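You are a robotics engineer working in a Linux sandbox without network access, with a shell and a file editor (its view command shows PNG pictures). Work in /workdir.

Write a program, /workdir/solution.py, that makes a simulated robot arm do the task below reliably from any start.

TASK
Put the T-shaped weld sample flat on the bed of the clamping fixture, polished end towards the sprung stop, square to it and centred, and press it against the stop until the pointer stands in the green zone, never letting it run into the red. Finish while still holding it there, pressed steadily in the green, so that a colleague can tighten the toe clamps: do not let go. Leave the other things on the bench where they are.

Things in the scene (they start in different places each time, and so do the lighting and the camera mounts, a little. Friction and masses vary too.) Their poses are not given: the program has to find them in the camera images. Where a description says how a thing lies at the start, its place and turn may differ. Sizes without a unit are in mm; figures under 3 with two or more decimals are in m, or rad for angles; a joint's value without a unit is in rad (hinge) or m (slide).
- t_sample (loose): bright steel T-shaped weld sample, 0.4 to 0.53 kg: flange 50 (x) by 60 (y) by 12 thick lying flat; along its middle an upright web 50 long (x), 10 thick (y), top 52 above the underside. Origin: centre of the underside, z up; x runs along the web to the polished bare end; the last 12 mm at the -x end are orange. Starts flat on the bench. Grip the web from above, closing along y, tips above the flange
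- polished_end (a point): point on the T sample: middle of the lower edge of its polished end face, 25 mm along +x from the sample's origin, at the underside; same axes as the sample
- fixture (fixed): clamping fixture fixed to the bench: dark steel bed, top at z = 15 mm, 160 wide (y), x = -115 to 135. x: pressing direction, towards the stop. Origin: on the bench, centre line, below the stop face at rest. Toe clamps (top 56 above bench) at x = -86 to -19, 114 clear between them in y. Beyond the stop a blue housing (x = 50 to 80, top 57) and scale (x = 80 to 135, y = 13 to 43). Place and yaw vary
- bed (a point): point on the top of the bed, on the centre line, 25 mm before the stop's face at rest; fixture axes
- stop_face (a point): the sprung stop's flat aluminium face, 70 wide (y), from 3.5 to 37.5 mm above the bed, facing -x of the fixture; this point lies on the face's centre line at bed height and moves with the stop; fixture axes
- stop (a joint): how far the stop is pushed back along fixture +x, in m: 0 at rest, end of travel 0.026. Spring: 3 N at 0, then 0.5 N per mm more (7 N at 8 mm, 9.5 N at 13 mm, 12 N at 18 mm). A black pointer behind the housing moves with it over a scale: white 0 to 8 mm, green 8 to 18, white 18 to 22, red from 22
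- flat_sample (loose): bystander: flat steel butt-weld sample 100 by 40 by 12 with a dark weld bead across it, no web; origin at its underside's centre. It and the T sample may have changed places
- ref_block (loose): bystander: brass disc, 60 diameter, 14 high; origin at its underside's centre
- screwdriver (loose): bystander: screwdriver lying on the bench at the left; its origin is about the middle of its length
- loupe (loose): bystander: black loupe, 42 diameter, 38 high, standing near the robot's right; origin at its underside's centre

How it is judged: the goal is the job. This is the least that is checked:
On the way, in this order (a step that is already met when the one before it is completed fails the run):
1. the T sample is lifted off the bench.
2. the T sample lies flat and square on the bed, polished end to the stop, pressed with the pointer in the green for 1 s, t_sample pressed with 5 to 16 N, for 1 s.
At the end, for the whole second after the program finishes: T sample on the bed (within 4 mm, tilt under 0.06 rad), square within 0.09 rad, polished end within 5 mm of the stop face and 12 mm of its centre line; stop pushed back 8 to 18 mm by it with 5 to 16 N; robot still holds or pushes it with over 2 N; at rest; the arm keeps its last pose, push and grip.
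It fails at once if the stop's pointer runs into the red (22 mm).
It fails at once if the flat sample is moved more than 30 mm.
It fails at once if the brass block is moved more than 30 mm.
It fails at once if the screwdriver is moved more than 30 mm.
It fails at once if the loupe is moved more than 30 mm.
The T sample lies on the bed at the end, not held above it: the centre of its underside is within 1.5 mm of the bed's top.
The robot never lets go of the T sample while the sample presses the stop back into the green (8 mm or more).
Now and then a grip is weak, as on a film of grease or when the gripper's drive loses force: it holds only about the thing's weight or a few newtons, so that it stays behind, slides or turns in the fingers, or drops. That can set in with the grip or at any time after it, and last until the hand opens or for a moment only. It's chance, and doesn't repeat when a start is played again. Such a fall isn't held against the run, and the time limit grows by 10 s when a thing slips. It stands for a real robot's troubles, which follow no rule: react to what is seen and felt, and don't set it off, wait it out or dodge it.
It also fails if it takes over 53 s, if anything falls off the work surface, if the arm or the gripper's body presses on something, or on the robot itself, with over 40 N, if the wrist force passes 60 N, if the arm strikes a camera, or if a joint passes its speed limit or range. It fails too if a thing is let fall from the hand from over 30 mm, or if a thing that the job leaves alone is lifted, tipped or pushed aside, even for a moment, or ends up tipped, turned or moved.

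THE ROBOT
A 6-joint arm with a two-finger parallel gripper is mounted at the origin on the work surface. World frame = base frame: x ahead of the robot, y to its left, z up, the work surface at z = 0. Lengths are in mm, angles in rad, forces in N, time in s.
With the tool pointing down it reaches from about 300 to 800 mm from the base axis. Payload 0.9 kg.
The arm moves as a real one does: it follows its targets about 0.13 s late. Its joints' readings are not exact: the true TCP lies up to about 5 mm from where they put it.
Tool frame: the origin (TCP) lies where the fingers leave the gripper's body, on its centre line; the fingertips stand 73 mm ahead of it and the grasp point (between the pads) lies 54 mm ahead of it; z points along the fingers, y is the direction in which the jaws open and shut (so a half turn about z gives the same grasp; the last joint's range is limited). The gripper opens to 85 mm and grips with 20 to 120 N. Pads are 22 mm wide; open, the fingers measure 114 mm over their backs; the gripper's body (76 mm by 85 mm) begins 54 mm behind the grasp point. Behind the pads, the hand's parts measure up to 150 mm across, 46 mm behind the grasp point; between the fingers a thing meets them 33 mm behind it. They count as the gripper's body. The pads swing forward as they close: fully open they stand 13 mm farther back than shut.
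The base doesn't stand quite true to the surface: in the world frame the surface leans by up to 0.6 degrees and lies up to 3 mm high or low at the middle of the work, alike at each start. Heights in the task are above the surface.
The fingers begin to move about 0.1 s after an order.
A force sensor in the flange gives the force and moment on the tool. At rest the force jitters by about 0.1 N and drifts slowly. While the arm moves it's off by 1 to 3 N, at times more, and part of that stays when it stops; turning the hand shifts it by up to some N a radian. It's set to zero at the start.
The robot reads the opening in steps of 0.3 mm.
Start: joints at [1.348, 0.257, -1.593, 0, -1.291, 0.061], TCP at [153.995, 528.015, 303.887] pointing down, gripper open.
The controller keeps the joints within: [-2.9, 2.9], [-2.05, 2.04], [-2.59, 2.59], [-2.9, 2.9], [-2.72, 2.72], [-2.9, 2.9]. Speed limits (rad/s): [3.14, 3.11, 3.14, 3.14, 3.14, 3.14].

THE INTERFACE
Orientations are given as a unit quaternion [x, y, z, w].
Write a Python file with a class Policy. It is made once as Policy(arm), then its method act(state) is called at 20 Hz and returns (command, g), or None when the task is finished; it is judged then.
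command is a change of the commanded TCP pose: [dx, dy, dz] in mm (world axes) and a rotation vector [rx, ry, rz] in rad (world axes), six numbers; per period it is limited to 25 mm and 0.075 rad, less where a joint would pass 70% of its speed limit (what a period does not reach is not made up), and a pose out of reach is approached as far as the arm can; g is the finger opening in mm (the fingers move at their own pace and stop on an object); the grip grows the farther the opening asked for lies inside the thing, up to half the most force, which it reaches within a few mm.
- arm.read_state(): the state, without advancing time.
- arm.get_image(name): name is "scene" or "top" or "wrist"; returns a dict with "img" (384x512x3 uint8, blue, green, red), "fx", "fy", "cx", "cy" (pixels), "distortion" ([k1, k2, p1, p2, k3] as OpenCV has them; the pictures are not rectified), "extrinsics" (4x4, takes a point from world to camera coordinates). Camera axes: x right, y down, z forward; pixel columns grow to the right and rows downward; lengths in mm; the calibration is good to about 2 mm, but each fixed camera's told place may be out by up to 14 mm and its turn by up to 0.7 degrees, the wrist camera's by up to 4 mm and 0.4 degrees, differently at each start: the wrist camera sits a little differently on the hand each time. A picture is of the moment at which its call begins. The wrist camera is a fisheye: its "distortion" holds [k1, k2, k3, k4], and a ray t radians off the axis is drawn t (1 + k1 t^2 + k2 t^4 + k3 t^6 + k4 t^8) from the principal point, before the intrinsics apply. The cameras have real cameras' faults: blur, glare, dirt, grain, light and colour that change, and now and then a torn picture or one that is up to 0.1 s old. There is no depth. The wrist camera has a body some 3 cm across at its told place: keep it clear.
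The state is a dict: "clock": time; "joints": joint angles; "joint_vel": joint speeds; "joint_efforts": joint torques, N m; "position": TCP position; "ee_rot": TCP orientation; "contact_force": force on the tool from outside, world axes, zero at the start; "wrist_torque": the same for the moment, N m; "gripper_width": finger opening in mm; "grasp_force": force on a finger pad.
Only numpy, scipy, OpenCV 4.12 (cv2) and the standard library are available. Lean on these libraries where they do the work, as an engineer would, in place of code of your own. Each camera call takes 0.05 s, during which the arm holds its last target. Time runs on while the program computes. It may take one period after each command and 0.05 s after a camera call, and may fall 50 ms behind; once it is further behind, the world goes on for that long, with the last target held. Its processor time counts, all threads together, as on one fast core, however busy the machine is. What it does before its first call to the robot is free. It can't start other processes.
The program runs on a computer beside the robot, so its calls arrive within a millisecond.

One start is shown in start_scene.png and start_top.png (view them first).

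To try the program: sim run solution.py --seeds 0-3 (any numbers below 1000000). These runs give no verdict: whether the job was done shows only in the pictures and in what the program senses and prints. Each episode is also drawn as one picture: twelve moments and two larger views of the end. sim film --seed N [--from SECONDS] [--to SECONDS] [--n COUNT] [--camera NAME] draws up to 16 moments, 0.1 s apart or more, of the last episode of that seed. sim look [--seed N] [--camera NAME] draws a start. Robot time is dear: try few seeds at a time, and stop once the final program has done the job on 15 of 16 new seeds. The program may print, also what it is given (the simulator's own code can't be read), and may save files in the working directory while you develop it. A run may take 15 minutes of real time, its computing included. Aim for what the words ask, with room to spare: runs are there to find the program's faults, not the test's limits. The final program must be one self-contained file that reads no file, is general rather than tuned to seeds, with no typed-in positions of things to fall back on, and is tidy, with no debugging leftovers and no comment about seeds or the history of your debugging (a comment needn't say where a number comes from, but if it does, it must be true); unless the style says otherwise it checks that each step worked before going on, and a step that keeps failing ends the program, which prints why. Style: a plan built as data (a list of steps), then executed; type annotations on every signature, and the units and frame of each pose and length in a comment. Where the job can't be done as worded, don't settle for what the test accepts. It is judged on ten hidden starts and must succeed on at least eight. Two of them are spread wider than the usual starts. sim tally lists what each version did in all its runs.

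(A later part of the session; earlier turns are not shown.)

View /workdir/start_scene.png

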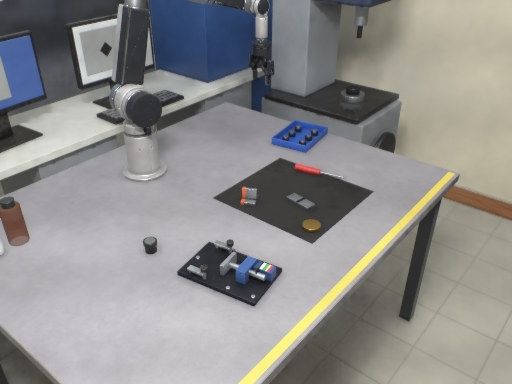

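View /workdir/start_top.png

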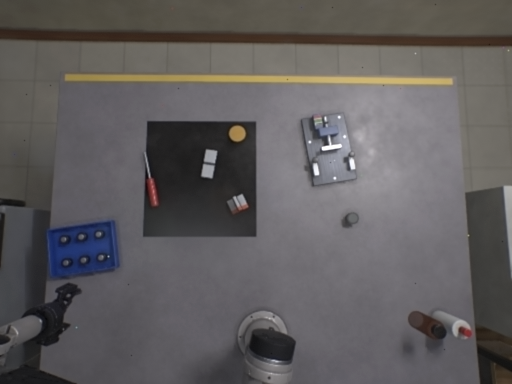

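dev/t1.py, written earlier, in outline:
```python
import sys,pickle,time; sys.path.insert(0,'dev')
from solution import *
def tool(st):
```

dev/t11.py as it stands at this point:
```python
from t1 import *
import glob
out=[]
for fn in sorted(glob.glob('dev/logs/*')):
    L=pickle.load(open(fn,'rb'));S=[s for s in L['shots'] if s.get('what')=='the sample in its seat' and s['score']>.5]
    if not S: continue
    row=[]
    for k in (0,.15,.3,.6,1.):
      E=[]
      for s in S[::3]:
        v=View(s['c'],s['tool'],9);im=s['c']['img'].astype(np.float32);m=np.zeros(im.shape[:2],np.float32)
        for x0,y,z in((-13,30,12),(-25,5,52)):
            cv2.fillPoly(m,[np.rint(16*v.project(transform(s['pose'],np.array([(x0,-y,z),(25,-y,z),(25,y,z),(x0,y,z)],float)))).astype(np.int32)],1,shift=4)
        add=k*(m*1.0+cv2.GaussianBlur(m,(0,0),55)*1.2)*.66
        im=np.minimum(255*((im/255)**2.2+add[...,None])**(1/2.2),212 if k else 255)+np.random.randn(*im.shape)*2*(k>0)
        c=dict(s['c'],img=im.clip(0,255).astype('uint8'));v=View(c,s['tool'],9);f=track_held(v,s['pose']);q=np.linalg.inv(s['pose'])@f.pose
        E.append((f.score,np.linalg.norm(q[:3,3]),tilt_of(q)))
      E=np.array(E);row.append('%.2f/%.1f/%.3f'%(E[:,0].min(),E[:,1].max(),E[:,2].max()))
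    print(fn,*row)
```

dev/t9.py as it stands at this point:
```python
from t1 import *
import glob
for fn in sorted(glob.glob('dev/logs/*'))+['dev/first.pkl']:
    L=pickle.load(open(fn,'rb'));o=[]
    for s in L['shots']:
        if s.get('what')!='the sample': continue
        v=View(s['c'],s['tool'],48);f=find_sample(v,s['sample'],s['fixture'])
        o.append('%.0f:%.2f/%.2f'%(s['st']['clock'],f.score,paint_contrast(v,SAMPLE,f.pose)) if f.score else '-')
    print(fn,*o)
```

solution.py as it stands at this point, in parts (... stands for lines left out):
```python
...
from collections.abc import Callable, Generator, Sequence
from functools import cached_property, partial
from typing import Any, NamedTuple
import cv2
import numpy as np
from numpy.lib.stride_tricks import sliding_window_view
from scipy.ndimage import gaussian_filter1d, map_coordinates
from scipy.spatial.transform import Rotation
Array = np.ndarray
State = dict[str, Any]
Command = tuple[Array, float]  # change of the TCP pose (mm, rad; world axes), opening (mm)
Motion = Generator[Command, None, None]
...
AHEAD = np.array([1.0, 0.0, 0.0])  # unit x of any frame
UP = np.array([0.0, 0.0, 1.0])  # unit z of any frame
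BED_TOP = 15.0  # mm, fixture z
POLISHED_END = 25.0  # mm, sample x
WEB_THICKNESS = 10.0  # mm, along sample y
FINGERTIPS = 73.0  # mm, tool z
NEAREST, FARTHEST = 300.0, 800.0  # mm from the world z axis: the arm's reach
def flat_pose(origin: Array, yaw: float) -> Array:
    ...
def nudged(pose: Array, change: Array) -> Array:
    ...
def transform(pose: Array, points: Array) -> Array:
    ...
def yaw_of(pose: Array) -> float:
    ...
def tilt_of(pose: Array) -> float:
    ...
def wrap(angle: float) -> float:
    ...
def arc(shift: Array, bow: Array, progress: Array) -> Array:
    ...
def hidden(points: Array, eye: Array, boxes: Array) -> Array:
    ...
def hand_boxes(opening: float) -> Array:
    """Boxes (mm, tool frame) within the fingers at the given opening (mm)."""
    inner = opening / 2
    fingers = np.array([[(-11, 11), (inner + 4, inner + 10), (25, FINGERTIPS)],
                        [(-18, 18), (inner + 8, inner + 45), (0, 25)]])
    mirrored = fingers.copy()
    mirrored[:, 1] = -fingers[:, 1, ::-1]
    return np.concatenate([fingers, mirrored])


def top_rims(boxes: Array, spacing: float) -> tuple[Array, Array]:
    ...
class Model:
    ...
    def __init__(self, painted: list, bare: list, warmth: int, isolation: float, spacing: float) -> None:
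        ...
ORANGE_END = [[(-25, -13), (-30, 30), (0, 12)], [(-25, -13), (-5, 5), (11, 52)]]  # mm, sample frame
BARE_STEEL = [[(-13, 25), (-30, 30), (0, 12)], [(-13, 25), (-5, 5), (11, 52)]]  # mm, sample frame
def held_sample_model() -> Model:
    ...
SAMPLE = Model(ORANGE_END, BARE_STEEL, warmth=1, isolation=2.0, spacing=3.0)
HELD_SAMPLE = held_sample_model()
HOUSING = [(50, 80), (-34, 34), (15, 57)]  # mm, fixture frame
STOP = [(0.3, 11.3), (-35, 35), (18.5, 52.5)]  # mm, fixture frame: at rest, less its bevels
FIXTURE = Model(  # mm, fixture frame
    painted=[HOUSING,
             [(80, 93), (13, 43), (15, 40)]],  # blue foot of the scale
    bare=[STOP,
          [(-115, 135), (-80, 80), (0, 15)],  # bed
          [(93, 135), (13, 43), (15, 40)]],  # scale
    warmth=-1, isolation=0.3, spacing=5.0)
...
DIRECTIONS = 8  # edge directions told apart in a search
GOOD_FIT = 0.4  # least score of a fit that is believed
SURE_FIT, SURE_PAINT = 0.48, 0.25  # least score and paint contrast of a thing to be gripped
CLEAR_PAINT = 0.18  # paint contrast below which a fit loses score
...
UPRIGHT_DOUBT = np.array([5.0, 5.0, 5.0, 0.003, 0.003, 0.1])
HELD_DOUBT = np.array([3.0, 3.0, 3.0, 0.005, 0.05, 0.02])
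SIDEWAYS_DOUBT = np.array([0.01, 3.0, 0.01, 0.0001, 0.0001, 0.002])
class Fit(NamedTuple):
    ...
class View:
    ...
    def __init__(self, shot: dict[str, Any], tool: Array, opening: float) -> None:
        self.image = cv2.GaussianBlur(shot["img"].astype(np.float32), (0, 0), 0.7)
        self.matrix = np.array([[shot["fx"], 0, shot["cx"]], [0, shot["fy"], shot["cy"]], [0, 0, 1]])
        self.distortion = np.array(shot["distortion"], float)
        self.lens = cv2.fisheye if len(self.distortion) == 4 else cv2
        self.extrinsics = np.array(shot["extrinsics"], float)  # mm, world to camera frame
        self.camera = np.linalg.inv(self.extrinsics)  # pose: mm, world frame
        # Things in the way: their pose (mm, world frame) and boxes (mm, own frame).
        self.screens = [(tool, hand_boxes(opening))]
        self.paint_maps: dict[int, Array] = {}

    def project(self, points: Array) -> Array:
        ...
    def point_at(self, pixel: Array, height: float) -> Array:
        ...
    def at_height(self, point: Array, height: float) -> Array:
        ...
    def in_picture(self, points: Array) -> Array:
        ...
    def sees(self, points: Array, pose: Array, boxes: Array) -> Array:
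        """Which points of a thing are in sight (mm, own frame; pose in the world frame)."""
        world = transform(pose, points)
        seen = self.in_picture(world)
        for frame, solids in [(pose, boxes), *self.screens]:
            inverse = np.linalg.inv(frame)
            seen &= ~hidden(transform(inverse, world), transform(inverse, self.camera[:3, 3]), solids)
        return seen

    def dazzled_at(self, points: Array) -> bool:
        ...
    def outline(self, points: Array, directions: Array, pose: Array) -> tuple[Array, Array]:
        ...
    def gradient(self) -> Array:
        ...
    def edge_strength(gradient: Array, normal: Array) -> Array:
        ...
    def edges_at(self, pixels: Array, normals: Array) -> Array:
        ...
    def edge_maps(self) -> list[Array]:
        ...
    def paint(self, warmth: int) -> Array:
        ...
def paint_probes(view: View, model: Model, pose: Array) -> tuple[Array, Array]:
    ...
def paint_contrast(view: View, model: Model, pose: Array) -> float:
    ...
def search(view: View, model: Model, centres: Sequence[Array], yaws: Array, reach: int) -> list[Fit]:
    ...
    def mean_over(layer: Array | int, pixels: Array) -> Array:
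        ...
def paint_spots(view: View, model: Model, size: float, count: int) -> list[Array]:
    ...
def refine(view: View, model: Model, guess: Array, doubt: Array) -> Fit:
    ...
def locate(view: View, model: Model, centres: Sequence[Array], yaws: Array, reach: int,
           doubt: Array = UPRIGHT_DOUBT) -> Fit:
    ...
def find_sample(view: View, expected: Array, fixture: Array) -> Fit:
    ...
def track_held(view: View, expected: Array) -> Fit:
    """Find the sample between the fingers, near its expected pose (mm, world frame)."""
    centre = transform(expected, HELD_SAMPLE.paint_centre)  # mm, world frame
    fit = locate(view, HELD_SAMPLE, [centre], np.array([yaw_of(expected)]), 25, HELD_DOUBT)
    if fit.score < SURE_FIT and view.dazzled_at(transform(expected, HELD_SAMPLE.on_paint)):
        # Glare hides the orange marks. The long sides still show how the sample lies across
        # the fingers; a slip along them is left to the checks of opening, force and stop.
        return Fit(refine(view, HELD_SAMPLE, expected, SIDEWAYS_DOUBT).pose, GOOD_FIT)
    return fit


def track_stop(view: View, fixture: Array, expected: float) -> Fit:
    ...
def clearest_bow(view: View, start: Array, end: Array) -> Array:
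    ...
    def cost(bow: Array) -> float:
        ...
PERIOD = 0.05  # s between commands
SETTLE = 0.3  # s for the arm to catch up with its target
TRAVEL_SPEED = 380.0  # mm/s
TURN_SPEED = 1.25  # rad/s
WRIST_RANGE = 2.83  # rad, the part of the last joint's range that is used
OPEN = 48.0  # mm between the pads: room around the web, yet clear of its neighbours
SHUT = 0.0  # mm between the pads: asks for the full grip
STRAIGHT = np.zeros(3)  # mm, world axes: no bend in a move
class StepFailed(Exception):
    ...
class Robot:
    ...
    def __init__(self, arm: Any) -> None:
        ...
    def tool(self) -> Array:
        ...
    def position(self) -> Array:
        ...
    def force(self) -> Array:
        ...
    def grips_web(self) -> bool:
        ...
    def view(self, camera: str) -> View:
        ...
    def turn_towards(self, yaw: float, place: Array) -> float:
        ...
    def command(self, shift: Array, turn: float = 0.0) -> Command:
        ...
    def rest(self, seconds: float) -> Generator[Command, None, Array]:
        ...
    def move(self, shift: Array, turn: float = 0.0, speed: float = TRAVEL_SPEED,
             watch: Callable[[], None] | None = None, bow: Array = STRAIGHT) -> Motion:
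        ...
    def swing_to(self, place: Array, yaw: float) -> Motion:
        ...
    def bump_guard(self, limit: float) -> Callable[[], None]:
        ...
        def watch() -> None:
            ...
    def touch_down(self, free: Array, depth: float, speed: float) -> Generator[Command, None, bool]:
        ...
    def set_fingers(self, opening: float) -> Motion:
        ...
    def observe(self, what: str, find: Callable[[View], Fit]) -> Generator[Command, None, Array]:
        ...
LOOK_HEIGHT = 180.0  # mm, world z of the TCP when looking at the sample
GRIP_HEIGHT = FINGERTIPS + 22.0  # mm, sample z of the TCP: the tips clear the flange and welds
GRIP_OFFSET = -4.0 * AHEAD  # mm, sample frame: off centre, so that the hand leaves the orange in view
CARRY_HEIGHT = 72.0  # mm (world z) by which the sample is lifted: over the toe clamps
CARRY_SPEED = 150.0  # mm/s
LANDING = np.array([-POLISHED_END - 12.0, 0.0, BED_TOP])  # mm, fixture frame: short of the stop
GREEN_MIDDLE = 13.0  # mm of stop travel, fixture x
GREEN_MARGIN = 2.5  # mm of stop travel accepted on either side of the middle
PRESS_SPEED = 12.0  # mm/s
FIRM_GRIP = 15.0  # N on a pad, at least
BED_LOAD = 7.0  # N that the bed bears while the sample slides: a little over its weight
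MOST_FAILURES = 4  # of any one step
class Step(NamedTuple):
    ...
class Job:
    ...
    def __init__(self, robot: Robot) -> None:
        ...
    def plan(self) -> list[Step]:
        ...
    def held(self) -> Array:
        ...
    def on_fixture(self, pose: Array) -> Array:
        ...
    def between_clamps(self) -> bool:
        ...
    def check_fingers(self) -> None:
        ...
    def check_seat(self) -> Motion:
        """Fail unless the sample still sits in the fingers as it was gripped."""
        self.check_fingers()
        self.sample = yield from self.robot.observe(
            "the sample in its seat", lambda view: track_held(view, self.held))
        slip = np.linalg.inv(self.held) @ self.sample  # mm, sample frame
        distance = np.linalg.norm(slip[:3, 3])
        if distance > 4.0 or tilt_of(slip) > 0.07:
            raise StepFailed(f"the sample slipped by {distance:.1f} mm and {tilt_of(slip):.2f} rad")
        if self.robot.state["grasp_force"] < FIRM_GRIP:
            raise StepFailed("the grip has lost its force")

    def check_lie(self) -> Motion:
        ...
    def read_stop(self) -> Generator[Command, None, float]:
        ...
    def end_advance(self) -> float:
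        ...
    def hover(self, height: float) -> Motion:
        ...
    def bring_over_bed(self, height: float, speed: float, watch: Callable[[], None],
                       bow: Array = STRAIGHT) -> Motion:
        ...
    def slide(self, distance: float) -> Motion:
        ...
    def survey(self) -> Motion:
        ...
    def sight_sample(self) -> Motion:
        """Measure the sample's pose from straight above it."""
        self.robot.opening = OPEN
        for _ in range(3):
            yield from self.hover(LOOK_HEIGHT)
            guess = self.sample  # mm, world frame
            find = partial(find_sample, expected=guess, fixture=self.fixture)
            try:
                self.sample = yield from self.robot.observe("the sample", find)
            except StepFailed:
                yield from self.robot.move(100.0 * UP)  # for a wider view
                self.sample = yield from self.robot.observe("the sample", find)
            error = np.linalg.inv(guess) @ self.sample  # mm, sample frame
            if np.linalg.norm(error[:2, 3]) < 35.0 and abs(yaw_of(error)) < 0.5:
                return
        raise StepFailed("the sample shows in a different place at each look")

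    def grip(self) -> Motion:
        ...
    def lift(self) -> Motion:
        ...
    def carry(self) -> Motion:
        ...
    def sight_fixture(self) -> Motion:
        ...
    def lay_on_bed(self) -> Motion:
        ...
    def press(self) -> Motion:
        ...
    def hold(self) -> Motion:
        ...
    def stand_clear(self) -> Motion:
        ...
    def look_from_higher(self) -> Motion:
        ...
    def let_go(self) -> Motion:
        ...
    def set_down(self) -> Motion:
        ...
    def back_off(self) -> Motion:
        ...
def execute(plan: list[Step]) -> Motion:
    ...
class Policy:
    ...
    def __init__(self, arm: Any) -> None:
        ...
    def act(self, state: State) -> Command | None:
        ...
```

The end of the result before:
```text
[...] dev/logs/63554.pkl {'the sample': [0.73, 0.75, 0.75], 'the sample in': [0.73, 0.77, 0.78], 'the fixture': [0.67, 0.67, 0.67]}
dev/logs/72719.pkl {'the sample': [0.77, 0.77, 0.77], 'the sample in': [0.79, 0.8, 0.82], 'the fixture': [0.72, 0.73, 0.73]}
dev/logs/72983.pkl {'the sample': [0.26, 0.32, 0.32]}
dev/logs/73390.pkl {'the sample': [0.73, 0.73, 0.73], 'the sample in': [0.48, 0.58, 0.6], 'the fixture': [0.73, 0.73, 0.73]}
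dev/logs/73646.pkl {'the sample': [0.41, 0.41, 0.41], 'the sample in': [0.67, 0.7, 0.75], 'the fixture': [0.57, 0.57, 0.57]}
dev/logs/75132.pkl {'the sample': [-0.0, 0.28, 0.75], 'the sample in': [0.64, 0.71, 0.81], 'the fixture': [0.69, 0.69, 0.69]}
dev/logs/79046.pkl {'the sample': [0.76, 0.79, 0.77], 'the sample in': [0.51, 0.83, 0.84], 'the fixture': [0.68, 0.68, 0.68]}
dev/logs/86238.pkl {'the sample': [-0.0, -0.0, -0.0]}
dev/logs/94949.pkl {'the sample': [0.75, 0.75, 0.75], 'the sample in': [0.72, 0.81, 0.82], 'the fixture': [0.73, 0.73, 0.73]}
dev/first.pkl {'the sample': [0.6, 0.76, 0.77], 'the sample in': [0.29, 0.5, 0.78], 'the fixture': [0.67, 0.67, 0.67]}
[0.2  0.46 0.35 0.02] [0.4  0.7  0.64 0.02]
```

```bash
cd /workdir; cat > dev/t12.py <<'E'
from t1 import *
import glob
rng=np.random.default_rng(0);A=[]
for fn in sorted(glob.glob('dev/logs/*')):
    L=pickle.load(open(fn,'rb'));E=[]
    for s in [s for s in L['shots'] if s.get('what')=='the sample in its seat' and s['st']['grasp_force']>30]:
        v=View(s['c'],s['tool'],9)
        for _ in range(2):
            e=s['tool']@s['seat'];f=track_held(v,e@flat_pose(rng.normal(0,.7,3),0));q=np.linalg.inv(e)@f.pose;E.append((np.linalg.norm(q[:3,3]),1000*tilt_of(f.pose)))
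    if E: print(np.max(E,0),end=' ');A+=E
print('\n',np.percentile(A,[50,90,99],axis=0).T)
E
export OMP_NUM_THREADS=1; python3 dev/t12.py; python3 - <<'E'
s=open('solution.py').read()
def rep(a,b):
    global s
    assert s.count(a)==1,(s.count(a),a); s=s.replace(a,b)
rep('''    fit = locate(view, HELD_SAMPLE, [centre],''','''    centres = [view.at_height(centre, centre[2] + dz) for dz in (-3.0, -1.0, 1.0, 3.0)]
    fit = locate(view, HELD_SAMPLE, centres,''')
rep('''                yield from self.robot.move(100.0 * UP)  # for a wider view
''','''                # Up and back (mm, world axes), for a wider view with the glare elsewhere.
                yield from self.robot.move(90.0 * UP - 40.0 * self.robot.tool[:3, 0])
''')
open('solution.py','w').write(s)
E
python3 dev/t12.py
```

```text
[ 0.78 12.24] [ 1.14 22.64] [ 2.14 32.36] [2.13 9.73] [ 1.16 11.87] [ 2.75 57.81] [ 1.17 14.51] [ 2.76 26.89] [ 1.02 25.14] [ 1.52 27.29] 
 [[ 0.66  2.05  2.71]
 [ 9.26 24.75 46.14]]
[ 0.83 12.48] [ 2.04 45.03] [ 2.11 32.96] [2.14 9.74] [ 1.14 11.91] [ 2.78 57.78] [ 1.18 14.49] [ 3.04 23.51] [ 1.99 40.59] [ 1.54 27.14] 
 [[ 0.7   2.07  2.9 ]
 [ 9.46 26.08 53.72]]
```

```bash
cd /workdir; cat > dev/t13.py <<'E'
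from t1 import *
import glob
out=[]
for fn in sorted(glob.glob('dev/logs/*')):
    L=pickle.load(open(fn,'rb'));E=[]
    for s in [s for s in L['shots'] if s.get('what')=='the sample in its seat' and s['st']['grasp_force']>30]:
        v=View(s['c'],s['tool'],9);f=track_held(v,s['tool']@s['seat']);E.append((tilt_of(f.pose),v,f,s))
    if E:
        t,v,f,s=max(E,key=lambda e:e[0]);im=cv2.resize(s['c']['img'],None,fx=4,fy=4);draw(im,v,HELD_SAMPLE,f.pose,4);out.append((t,im[720:1400,730:1290]))
out.sort(key=lambda e:-e[0]);print([o[0] for o in out]);cv2.imwrite('dev/n.png',np.hstack([o[1] for o in out[:3]]))
E
python3 dev/t13.py
```

View /workdir/dev/n.png

```text
[0.044259501706438754, 0.03258196996289185, 0.027136324210079336, 0.025081098189489275, 0.022725218210979226, 0.014632330896530222, 0.014566820297124035, 0.01398902821281092, 0.01193573192060539, 0.009674772867659576]
```

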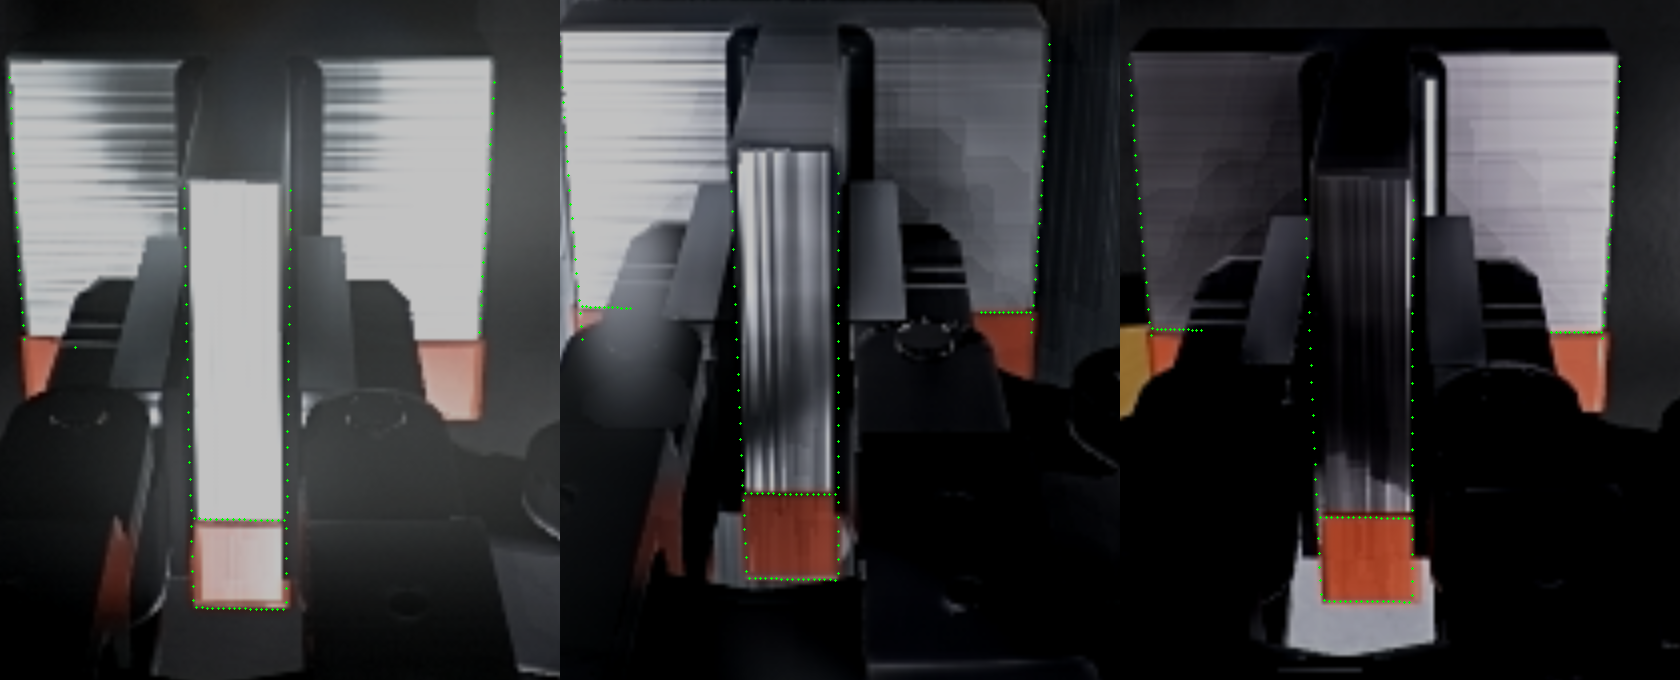

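```bash
cd /workdir; python3 - <<'E'
s=open('solution.py').read()
def rep(a,b):
    global s
    assert s.count(a)==1,(s.count(a),a); s=s.replace(a,b)
rep('''    centres = [view.at_height(centre, centre[2] + dz) for dz in (-3.0, -1.0, 1.0, 3.0)]
    fit = locate(view, HELD_SAMPLE, centres,''','''    fit = locate(view, HELD_SAMPLE, [centre],''')
rep("[(-18, 18), (inner + 8","[(-12, 12), (inner + 8")
rep('''        # Things in the way: their pose (mm, world frame) and boxes (mm, own frame).
        self.screens = [(tool, hand_boxes(opening))]
''','''        self.hand = (tool, hand_boxes(opening))  # pose (mm, world frame), boxes (mm, tool frame)
''')
rep("*self.screens]","self.hand]")
open('solution.py','w').write(s)
E
export OMP_NUM_THREADS=1; python3 dev/t12.py & python3 dev/t9.py > dev/a.txt & python3 dev/t11.py >dev/b.txt; wait; cat dev/b.txt; grep -E '75132|86238|72983' dev/a.txt; sed -n '1,/- the arm$/p' solution.py
```

```text
[ 0.86 11.71] [ 1.3  17.64] [ 2.03 29.91] [1.92 7.91] [0.71 8.67] [ 2.88 53.75] [ 1.05 19.45] [ 0.89 23.83] [ 1.08 12.82] [ 1.29 23.26] 
 [[ 0.66  1.76  2.81]
 [ 8.03 22.59 48.22]]
dev/logs/1872.pkl 0.64/0.6/0.013 0.66/1.8/0.019 0.43/2.1/0.019 0.40/2.2/0.016 0.40/0.2/0.000
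dev/logs/4367.pkl 0.69/0.5/0.008 0.69/1.7/0.016 0.67/1.7/0.018 0.40/2.0/0.026 0.40/0.1/0.000
dev/logs/50223.pkl 0.62/0.6/0.004 0.67/1.3/0.016 0.67/2.2/0.022 0.63/2.6/0.027 0.40/0.2/0.000
dev/logs/63554.pkl 0.70/0.3/0.003 0.71/1.0/0.012 0.65/1.6/0.017 0.60/2.2/0.022 0.40/0.1/0.000
dev/logs/72719.pkl 0.70/0.4/0.006 0.68/1.3/0.017 0.67/1.7/0.019 0.64/2.1/0.025 0.40/0.1/0.000
dev/logs/73390.pkl 0.62/2.5/0.062 0.66/0.8/0.009 0.66/1.3/0.009 0.40/2.2/0.023 0.40/0.1/0.000
dev/logs/73646.pkl 0.67/0.3/0.006 0.67/0.8/0.015 0.66/1.3/0.021 0.40/0.2/0.000 0.40/0.2/0.000
dev/logs/75132.pkl 0.72/1.9/0.040 0.65/1.9/0.037 0.66/1.8/0.017 0.65/1.8/0.016 0.40/0.1/0.000
dev/logs/79046.pkl 0.62/0.7/0.022 0.64/1.3/0.019 0.62/1.6/0.019 0.62/1.9/0.020 0.40/0.2/0.000
dev/logs/94949.pkl 0.66/0.4/0.004 0.64/1.2/0.014 0.63/1.7/0.019 0.55/2.1/0.024 0.40/0.1/0.000
dev/logs/72983.pkl 3:0.80/0.66 4:0.80/0.67 4:0.79/0.67 6:0.78/0.67 7:0.79/0.70 8:0.79/0.66
dev/logs/75132.pkl 3:0.83/0.75 3:0.84/0.75 13:0.67/0.73 13:0.67/0.73 - - - - - - - - - - - - 32:0.68/0.80 33:0.69/0.80 37:0.78/0.75 37:0.78/0.75
dev/logs/86238.pkl - - - 6:0.78/0.70 6:0.78/0.68
"""Put the T sample on the fixture's bed and hold it pressed against the sprung stop.

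The top camera finds the sample and the fixture roughly. Box models fitted to the wrist
camera's pictures then give their exact poses, the sample's seat in the fingers and the
stop's travel. The force sensor finds the bed, guards each move and confirms the press.

Units: mm, rad, N, s. A pose is a 4x4 matrix from a thing's frame to the frame named
beside it. The frames (world, tool, sample, fixture) are those of the task.
"""
from collections.abc import Callable, Generator, Sequence
from functools import cached_property, partial
from typing import Any, NamedTuple

import cv2
import numpy as np
from numpy.lib.stride_tricks import sliding_window_view
from scipy.ndimage import gaussian_filter1d, map_coordinates
from scipy.spatial.transform import Rotation

Array = np.ndarray
State = dict[str, Any]
Command = tuple[Array, float]  # change of the TCP pose (mm, rad; world axes), opening (mm)
Motion = Generator[Command, None, None]

# ---------------------------------------------------------------------------- geometry

AHEAD = np.array([1.0, 0.0, 0.0])  # unit x of any frame
UP = np.array([0.0, 0.0, 1.0])  # unit z of any frame
BED_TOP = 15.0  # mm, fixture z
POLISHED_END = 25.0  # mm, sample x
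WEB_THICKNESS = 10.0  # mm, along sample y
FINGERTIPS = 73.0  # mm, tool z
NEAREST, FARTHEST = 300.0, 800.0  # mm from the world z axis: the arm's reach


def flat_pose(origin: Array, yaw: float) -> Array:
    """Upright pose at `origin` (mm), turned by `yaw` (rad) about z of the same frame."""
    pose = np.eye(4)
    pose[:2, :2] = [[np.cos(yaw), -np.sin(yaw)], [np.sin(yaw), np.cos(yaw)]]
    pose[:3, 3] = origin
    return pose


def nudged(pose: Array, change: Array) -> Array:
    """`pose` after a shift (mm) and a rotation vector (rad), both in its own frame."""
    step = np.eye(4)
    step[:3, :3] = cv2.Rodrigues(change[3:])[0]
    step[:3, 3] = change[:3]
    return pose @ step


def transform(pose: Array, points: Array) -> Array:
    """Points (mm) taken from the pose's own frame to its parent frame."""
    return points @ pose[:3, :3].T + pose[:3, 3]


def yaw_of(pose: Array) -> float:
    """Heading of the pose's x axis (rad) in its parent frame."""
    return float(np.arctan2(pose[1, 0], pose[0, 0]))


def tilt_of(pose: Array) -> float:
    """Angle (rad) between the pose's z axis and that of its parent frame."""
    return float(np.arccos(np.clip(pose[2, 2], -1.0, 1.0)))


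def wrap(angle: float) -> float:
    """The same angle within plus or minus pi (rad)."""
    return (angle + np.pi) % (2 * np.pi) - np.pi


def arc(shift: Array, bow: Array, progress: Array) -> Array:
    """Offsets at `progress` (0 to 1) along a shift bent aside by `bow` midway (mm, world axes)."""
    return np.outer(progress, shift) + np.outer(4 * progress * (1 - progress), bow)


def hidden(points: Array, eye: Array, boxes: Array) -> Array:
    """Which points the boxes hide from the eye (all in mm, in one frame)."""
    rays = (eye - points)[:, None, :, None] + 1e-9
    crossings = (boxes + [0.05, -0.05] - points[:, None, :, None]) / rays
    enter = np.minimum(crossings[..., 0], crossings[..., 1]).max(axis=2)
    leave = np.maximum(crossings[..., 0], crossings[..., 1]).min(axis=2)
    return (leave > np.maximum(enter, 0.0)).any(axis=1)


def hand_boxes(opening: float) -> Array:
    """Boxes (mm, tool frame) within the fingers at the given opening (mm)."""
    inner = opening / 2
    fingers = np.array([[(-11, 11), (inner + 4, inner + 10), (25, FINGERTIPS)],
                        [(-12, 12), (inner + 8, inner + 45), (0, 25)]])
    mirrored = fingers.copy()
    mirrored[:, 1] = -fingers[:, 1, ::-1]
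    return np.concatenate([fingers, mirrored])


def top_rims(boxes: Array, spacing: float) -> tuple[Array, Array]:
    """Points `spacing` mm apart around each box's top, and the rim's direction (boxes' frame)."""
    points, directions = [], []
    for (x0, x1), (y0, y1), (_, z) in boxes:
        corners = np.array([(x0, y0, z), (x1, y0, z), (x1, y1, z), (x0, y1, z)])
        for start, side in zip(corners, np.roll(corners, -1, axis=0) - corners):
            length = np.linalg.norm(side)
            count = max(1, round(length / spacing))
            points += [start + side * (i + 0.5) / count for i in range(count)]
            directions += [side / length] * count
    return np.array(points), np.array(directions)


class Model:
    """A thing made of boxes, recognised by the rims of their tops and by its paint.

    Each box is its (x, y, z) ranges; all lengths are in mm, in the thing's own frame.
    """

    def __init__(self, painted: list, bare: list, warmth: int, isolation: float, spacing: float) -> None:
        self.boxes = np.array(painted + bare, float)
        self.warmth = warmth  # +1: the paint is redder than grey, -1: it is bluer
        self.isolation = isolation  # how much that colour beside the paint counts against a fit
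        self.rim, self.rim_direction = top_rims(self.boxes, spacing)
        paint, outward = np.array(painted, float), np.array([(-1, 1), (-1, 1), (0, 0)])
        self.on_paint = top_rims(paint - 4 * outward, spacing)[0]
        self.off_paint = top_rims(paint + 14 * outward, 2 * spacing)[0]
        self.paint_boxes = paint + 8 * outward
        self.paint_centre = self.on_paint.mean(axis=0)


ORANGE_END = [[(-25, -13), (-30, 30), (0, 12)], [(-25, -13), (-5, 5), (11, 52)]]  # mm, sample frame
BARE_STEEL = [[(-13, 25), (-30, 30), (0, 12)], [(-13, 25), (-5, 5), (11, 52)]]  # mm, sample frame


def held_sample_model() -> Model:
    """The sample as it shows between the fingers: its long sides and its orange marks.

    The polished end is left out, as it is easily mistaken for the stop right beside it.
    """
    model = Model(ORANGE_END, BARE_STEEL, warmth=1, isolation=1.0, spacing=2.0)
    marks, directions = top_rims(np.array(ORANGE_END, float), 0.6)  # mm, sample frame
    x, y, z = marks.T
    clear = (directions[:, 0] == 0) & ((z > 12) | ((x > -25) & (abs(y) > 23)))
    lengthwise = model.rim_direction[:, 1] == 0
    model.rim = np.vstack([model.rim[lengthwise], marks[clear]])
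    model.rim_direction = np.vstack([model.rim_direction[lengthwise], directions[clear]])
    model.on_paint = top_rims(np.array([[(-24, -14), (-4, 4), (52, 52)]]), 2.0)[0]
    model.off_paint = top_rims(np.array([[(-11, -5), (-4, 4), (52, 52)]]), 2.0)[0]
    model.paint_boxes = np.empty((0, 3, 2))
    model.paint_centre = model.on_paint.mean(axis=0)
    return model


SAMPLE = Model(ORANGE_END, BARE_STEEL, warmth=1, isolation=2.0, spacing=3.0)
HELD_SAMPLE = held_sample_model()
HOUSING = [(50, 80), (-34, 34), (15, 57)]  # mm, fixture frame
STOP = [(0.3, 11.3), (-35, 35), (18.5, 52.5)]  # mm, fixture frame: at rest, less its bevels
FIXTURE = Model(  # mm, fixture frame
    painted=[HOUSING,
             [(80, 93), (13, 43), (15, 40)]],  # blue foot of the scale
    bare=[STOP,
          [(-115, 135), (-80, 80), (0, 15)],  # bed
          [(93, 135), (13, 43), (15, 40)]],  # scale
    warmth=-1, isolation=0.3, spacing=5.0)

# ------------------------------------------------------------------------------ vision

DIRECTIONS = 8  # edge directions told apart in a search
GOOD_FIT = 0.4  # least score of a fit that is believed
SURE_FIT, SURE_PAINT = 0.48, 0.25  # least score and paint contrast of a thing to be gripped
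CLEAR_PAINT = 0.18  # paint contrast below which a fit loses score
# Expected error of a guess: shift (mm) and turn (rad) in the thing's own frame.
UPRIGHT_DOUBT = np.array([5.0, 5.0, 5.0, 0.003, 0.003, 0.1])
HELD_DOUBT = np.array([3.0, 3.0, 3.0, 0.005, 0.05, 0.02])
SIDEWAYS_DOUBT = np.array([0.01, 3.0, 0.01, 0.0001, 0.0001, 0.002])


class Fit(NamedTuple):
    """Where a model was found, and how well the picture bears it out (0 to 1)."""
    pose: Array  # mm, world frame
    score: float


class View:
    """One picture with its calibration and the hand as it stood at the time."""

    def __init__(self, shot: dict[str, Any], tool: Array, opening: float) -> None:
        self.image = cv2.GaussianBlur(shot["img"].astype(np.float32), (0, 0), 0.7)
        self.matrix = np.array([[shot["fx"], 0, shot["cx"]], [0, shot["fy"], shot["cy"]], [0, 0, 1]])
        self.distortion = np.array(shot["distortion"], float)
        self.lens = cv2.fisheye if len(self.distortion) == 4 else cv2
        self.extrinsics = np.array(shot["extrinsics"], float)  # mm, world to camera frame
        self.camera = np.linalg.inv(self.extrinsics)  # pose: mm, world frame
        self.hand = (tool, hand_boxes(opening))  # pose (mm, world frame), boxes (mm, tool frame)
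        self.paint_maps: dict[int, Array] = {}

    def project(self, points: Array) -> Array:
        """Pixels (column, row) of points (mm, world frame)."""
        local = transform(self.extrinsics, points)[None]
        pixels, _ = self.lens.projectPoints(local, np.zeros(3), np.zeros(3), self.matrix, self.distortion)
        return pixels.reshape(-1, 2)

    def point_at(self, pixel: Array, height: float) -> Array:
        """The point (mm, world frame) seen at `pixel` whose z is `height`."""
        plane = self.lens.undistortPoints(np.array([[pixel]], float), self.matrix, self.distortion)
        ray, eye = self.camera[:3, :3] @ np.append(plane, 1.0), self.camera[:3, 3]
        return eye + ray * (height - eye[2]) / ray[2]

    def at_height(self, point: Array, height: float) -> Array:
        """`point` moved along its line of sight until its z is `height` (mm, world frame)."""
        return self.point_at(self.project(point[None])[0], height)

    def in_picture(self, points: Array) -> Array:
        """Which points (mm, world frame) lie within the picture's borders."""
        pixels = self.project(points)
        return ((pixels > 2) & (pixels < np.array(self.image.shape[1::-1]) - 3)).all(axis=1)

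    def sees(self, points: Array, pose: Array, boxes: Array) -> Array:
        """Which points of a thing are in sight (mm, own frame; pose in the world frame)."""
        world = transform(pose, points)
        seen = self.in_picture(world)
        for frame, solids in [(pose, boxes), self.hand]:
            inverse = np.linalg.inv(frame)
            seen &= ~hidden(transform(inverse, world), transform(inverse, self.camera[:3, 3]), solids)
        return seen

    def dazzled_at(self, points: Array) -> bool:
        """Whether glare has burnt the picture white at these points (mm, world frame)."""
        whiteness = self.image.min(axis=2)
        there = map_coordinates(whiteness, self.project(points).T[::-1], order=0)
        return bool(np.median(there) > 0.8 * np.percentile(whiteness, 99.5))

    def outline(self, points: Array, directions: Array, pose: Array) -> tuple[Array, Array]:
        """Pixels and unit normals of rim points (mm, own frame; pose in the world frame)."""
        pixels = self.project(transform(pose, points))
        along = self.project(transform(pose, points + directions)) - pixels
        return pixels, along[:, ::-1] * [1, -1] / np.linalg.norm(along, axis=1, keepdims=True)

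    @cached_property
    def gradient(self) -> Array:
        """Relative brightness gradient (per pixel), each in its steepest colour channel."""
        logarithm = np.log(self.image + 30.0)
        dx = cv2.Sobel(logarithm, cv2.CV_32F, 1, 0, scale=1 / 8)
        dy = cv2.Sobel(logarithm, cv2.CV_32F, 0, 1, scale=1 / 8)
        steepest = (dx * dx + dy * dy).argmax(axis=2)[..., None]
        return np.concatenate([np.take_along_axis(d, steepest, axis=2) for d in (dx, dy)], axis=2)

    @staticmethod
    def edge_strength(gradient: Array, normal: Array) -> Array:
        """How clearly (0 to 1) each gradient shows an edge with the given unit normal."""
        size = np.hypot(gradient[..., 0], gradient[..., 1]) + 1e-6
        agreement = ((gradient[..., 0] * normal[..., 0] + gradient[..., 1] * normal[..., 1]) / size) ** 2
        return agreement * agreement * agreement * size / (size + 0.04)

    def edges_at(self, pixels: Array, normals: Array) -> Array:
        """Edge strength at a table of pixels, along the normals given with them."""
        gradient = cv2.remap(self.gradient, pixels.astype(np.float32), None, cv2.INTER_CUBIC)
        return self.edge_strength(gradient, normals)

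    @cached_property
    def edge_maps(self) -> list[Array]:
        """Edge strength over the picture, a little smoothed, one map per direction."""
        angles = np.arange(DIRECTIONS, dtype=np.float32) * np.pi / DIRECTIONS
        return [cv2.GaussianBlur(self.edge_strength(self.gradient, normal), (0, 0), 0.8)
                for normal in np.column_stack([np.cos(angles), np.sin(angles)])]

    def paint(self, warmth: int) -> Array:
        """How clearly (0 to 1) each pixel is redder (+1) or bluer (-1) than the picture's grey."""
        if warmth not in self.paint_maps:
            blue, red = self.image[..., 0], self.image[..., 2]
            brightness = blue + red
            tint = warmth * (red - blue) / (brightness + 50.0)
            # The colour cast differs between dark, middling and light greys.
            greys = np.column_stack([brightness[::4, ::4].ravel(), tint[::4, ::4].ravel()])
            thirds = np.array_split(greys[greys[:, 0].argsort()], 3)
            cast = np.interp(brightness, *np.transpose([np.median(third, axis=0) for third in thirds]))
            tint = np.maximum(tint - cast.astype(np.float32) - 0.02, 0.0)
            self.paint_maps[warmth] = tint / (tint + 0.1)
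        return self.paint_maps[warmth]


def paint_probes(view: View, model: Model, pose: Array) -> tuple[Array, Array]:
    """Pixels that should show paint at this pose (mm, world frame), and pixels that should not."""
    beyond = 2 * model.off_paint - transform(np.linalg.inv(pose), view.camera[:3, 3])
    return (view.project(transform(pose, model.on_paint))[view.sees(model.on_paint, pose, model.boxes)],
            view.project(transform(pose, model.off_paint))[view.sees(beyond, pose, model.paint_boxes)])


def paint_contrast(view: View, model: Model, pose: Array) -> float:
    """How well (up to 1) the paint stands out where this pose (mm, world frame) puts it."""
    probes = [np.rint(pixels).astype(int) for pixels in paint_probes(view, model, pose)]
    if min(map(len, probes)) == 0:
        return 0.0
    on, off = (view.paint(model.warmth)[pixels[:, 1], pixels[:, 0]].mean() for pixels in probes)
    return float(on - model.isolation * off)


def search(view: View, model: Model, centres: Sequence[Array], yaws: Array, reach: int) -> list[Fit]:
    """Slide the upright model over the picture; the best fit per centre and yaw, best first.

    `centres` are guesses at the middle of its paint (mm, world frame), `yaws` are in rad
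    (world frame), and `reach` is the farthest slide in pixels.
    """
    maps = np.stack([np.pad(layer, reach) for layer in [*view.edge_maps, view.paint(model.warmth)]])
    windows = sliding_window_view(maps, (2 * reach + 1, 2 * reach + 1), axis=(1, 2))

    def mean_over(layer: Array | int, pixels: Array) -> Array:
        columns, rows = np.rint(pixels).astype(int).T
        return windows[layer, rows, columns].mean(axis=0)

    fits = []
    for centre in centres:
        for yaw in yaws:
            pose = flat_pose(centre, yaw) @ flat_pose(-model.paint_centre, 0.0)  # mm, world frame
            rim = view.sees(model.rim, pose, model.boxes)
            on, off = paint_probes(view, model, pose)
            if rim.mean() < 0.3 or min(len(on), len(off)) < 5:
                continue
            pixels, normals = view.outline(model.rim[rim], model.rim_direction[rim], pose)
            layers = np.rint(np.arctan2(normals[:, 1], normals[:, 0]) / np.pi * DIRECTIONS).astype(int)
            contrast = mean_over(-1, on) - model.isolation * mean_over(-1, off)
            scores = mean_over(layers % DIRECTIONS, pixels) * np.sqrt(np.maximum(contrast, 0.0))
            _, score, _, slide = cv2.minMaxLoc(scores)
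            pixel = view.project(centre[None])[0] + slide - reach
            pose[:3, 3] += view.point_at(pixel, centre[2]) - centre
            fits.append(Fit(pose, score))
    return sorted(fits, key=lambda fit: -fit.score)


def paint_spots(view: View, model: Model, size: float, count: int) -> list[Array]:
    """The clearest spots (mm, world frame) of the model's paint within reach ahead of the arm.

    `size` is the spots' expected half width in pixels.
    """
    paint = view.paint(model.warmth)
    spots = cv2.GaussianBlur(paint, (0, 0), size) - cv2.GaussianBlur(paint, (0, 0), 3 * size)
    span = 2 * round(4 * size) + 1
    rows, columns = np.nonzero((spots == cv2.dilate(spots, np.ones((span, span)))) & (spots > 0.04))
    points = [view.point_at(np.array([columns[i], rows[i]]), model.paint_centre[2])
              for i in np.argsort(-spots[rows, columns])]
    return [point for point in points if 2 * point[0] > abs(point[1])
            and NEAREST - 20 < np.hypot(*point[:2]) < FARTHEST + 100][:count]


def refine(view: View, model: Model, guess: Array, doubt: Array) -> Fit:
    """Pull the model's rims onto the picture's edges, from a close guess (mm, world frame).

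    `doubt` is the guess's expected error: shift (mm) and turn (rad) in the model's frame.
    """
    seen = view.sees(model.rim, guess, model.boxes)
    if seen.sum() < 20:
        return Fit(guess, 0.0)
    points, directions = model.rim[seen], model.rim_direction[seen]
    pixels, normals = view.outline(points, directions, guess)
    slopes = np.column_stack([
        ((view.project(transform(nudged(guess, 0.01 * step), points)) - pixels) * normals).sum(axis=1) / 0.01
        for step in np.diag(doubt)])
    change = np.zeros(6)  # in units of the doubt
    for reach in (4.0, 4.0, 3.0, 2.0, 2.0, 1.5, 1.5):  # pixels
        offsets = np.linspace(-reach, reach, 25)
        strength = view.edges_at(pixels[:, None] + offsets[:, None] * normals[:, None], normals[:, None])
        strength *= 1 - 0.25 * (offsets / 4.0) ** 2
        miss = offsets[strength.argmax(axis=1)]
        weighted = slopes.T * strength.max(axis=1) ** 2 / (1 + (2.5 * miss / reach) ** 2)
        change += np.linalg.solve(weighted @ slopes + np.eye(6), weighted @ miss - change)
        pixels, normals = view.outline(points, directions, nudged(guess, change * doubt))
    return Fit(nudged(guess, change * doubt), float(view.edges_at(pixels[None], normals[None]).mean()))


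def locate(view: View, model: Model, centres: Sequence[Array], yaws: Array, reach: int,
           doubt: Array = UPRIGHT_DOUBT) -> Fit:
    """Search for a thing and refine the best finds (arguments as for `search` and `refine`)."""
    fits = []
    for rough in search(view, model, centres, yaws, reach)[:4]:
        fine = refine(view, model, refine(view, model, rough.pose, doubt).pose, doubt)
        score = fine.score * float(np.clip(paint_contrast(view, model, fine.pose) / CLEAR_PAINT, 0.0, 1.0))
        fits.append((score * np.sqrt(rough.score), Fit(fine.pose, score)))
    return max(fits, key=lambda fit: fit[0])[1] if fits else Fit(np.eye(4), 0.0)


def find_sample(view: View, expected: Array, fixture: Array) -> Fit:
    """Find the loose, upright sample, nearest to where it is expected (poses: mm, world frame)."""
    first = transform(expected, SAMPLE.paint_centre)  # mm, world frame
    others = sorted(paint_spots(view, SAMPLE, 10.0, 7), key=lambda spot: np.linalg.norm(spot - first))
    for spot in [first, *others]:
        surfaces = [0.0, BED_TOP] if np.linalg.norm(spot - fixture[:3, 3]) < 170.0 else [0.0]  # mm, world z
        centres = [view.at_height(spot, surface + SAMPLE.paint_centre[2]) for surface in surfaces]
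        fit = locate(view, SAMPLE, centres, np.radians(range(0, 360, 6)), 45)
        x, y, _ = transform(np.linalg.inv(fixture), fit.pose[:3, 3])  # mm, fixture frame
        if 10.0 < x < 150.0 and abs(y) < 85.0:
            continue  # the scale's red zone looks much like the orange end
        whole = view.in_picture(transform(fit.pose, SAMPLE.rim)).mean() > 0.8
        if whole and fit.score >= SURE_FIT and paint_contrast(view, SAMPLE, fit.pose) >= SURE_PAINT:
            return fit
    return Fit(expected, 0.0)


def track_held(view: View, expected: Array) -> Fit:
    """Find the sample between the fingers, near its expected pose (mm, world frame)."""
    centre = transform(expected, HELD_SAMPLE.paint_centre)  # mm, world frame
    fit = locate(view, HELD_SAMPLE, [centre], np.array([yaw_of(expected)]), 25, HELD_DOUBT)
    if fit.score < SURE_FIT and view.dazzled_at(transform(expected, HELD_SAMPLE.on_paint)):
        # Glare hides the orange marks. The long sides still show how the sample lies across
        # the fingers; a slip along them is left to the checks of opening, force and stop.
        return Fit(refine(view, HELD_SAMPLE, expected, SIDEWAYS_DOUBT).pose, GOOD_FIT)
    return fit


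def track_stop(view: View, fixture: Array, expected: float) -> Fit:
    """The fixture's pose (mm, world frame) moved along its x by the stop's travel.

    The travel is sought around `expected` (mm, fixture x).
    """
    (front, back), (right, left), (bottom, top) = STOP
    points = np.array([(x, y, z) for x, z in [(front, top), (back, top), (back, bottom)]
                       for y in np.linspace(right + 2, left - 2, 24)])  # mm, fixture frame
    travels = np.arange(max(expected - 9.0, -5.0), expected + 9.0, 0.1)  # mm, fixture x
    outlines = [view.outline(points + travel * AHEAD, np.cross(UP, AHEAD), fixture) for travel in travels]
    strength = view.edges_at(*map(np.array, zip(*outlines)))
    scores = np.sqrt(gaussian_filter1d((strength ** 2).mean(axis=1), 2.0))
    return Fit(fixture @ flat_pose(travels[scores.argmax()] * AHEAD, 0.0), float(scores.max()))


def clearest_bow(view: View, start: Array, end: Array) -> Array:
    """The bend (see `arc`) of the way over the bench that passes over the fewest things.

    `view` is from above; `start`, `end` and the result are in mm in the world frame.
    """
    steepness = np.linalg.norm(cv2.GaussianBlur(view.gradient, (0, 0), 1.0), axis=2)
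    clearance = cv2.distanceTransform((steepness < 0.05).astype(np.uint8), cv2.DIST_L2, 3)
    clearance *= view.camera[2, 3] / view.matrix[0, 0]  # mm on the bench to the nearest edge
    risk = np.clip((60.0 - clearance) / 30.0, 0.0, 1.0)

    def cost(bow: Array) -> float:
        way = (start + arc(end - start, bow, np.linspace(0, 1, 40))) * [1, 1, 0]  # mm, world frame
        radii = np.linalg.norm(way, axis=1)
        if bow.any() and (radii.min() < NEAREST + 40 or radii.max() > FARTHEST - 40):
            return np.inf
        risks = map_coordinates(risk, view.project(way[1:]).T[::-1], order=1, cval=1.0)
        return float(np.linalg.norm(np.diff(way, axis=0), axis=1) @ (risks + 0.2))

    bends = np.arange(-140.0, 141.0, 20.0)  # mm, world x and y
    return min((np.array([x, y, 0.0]) for x in bends for y in bends), key=cost)


# ----------------------------------------------------------------------------- the arm
```

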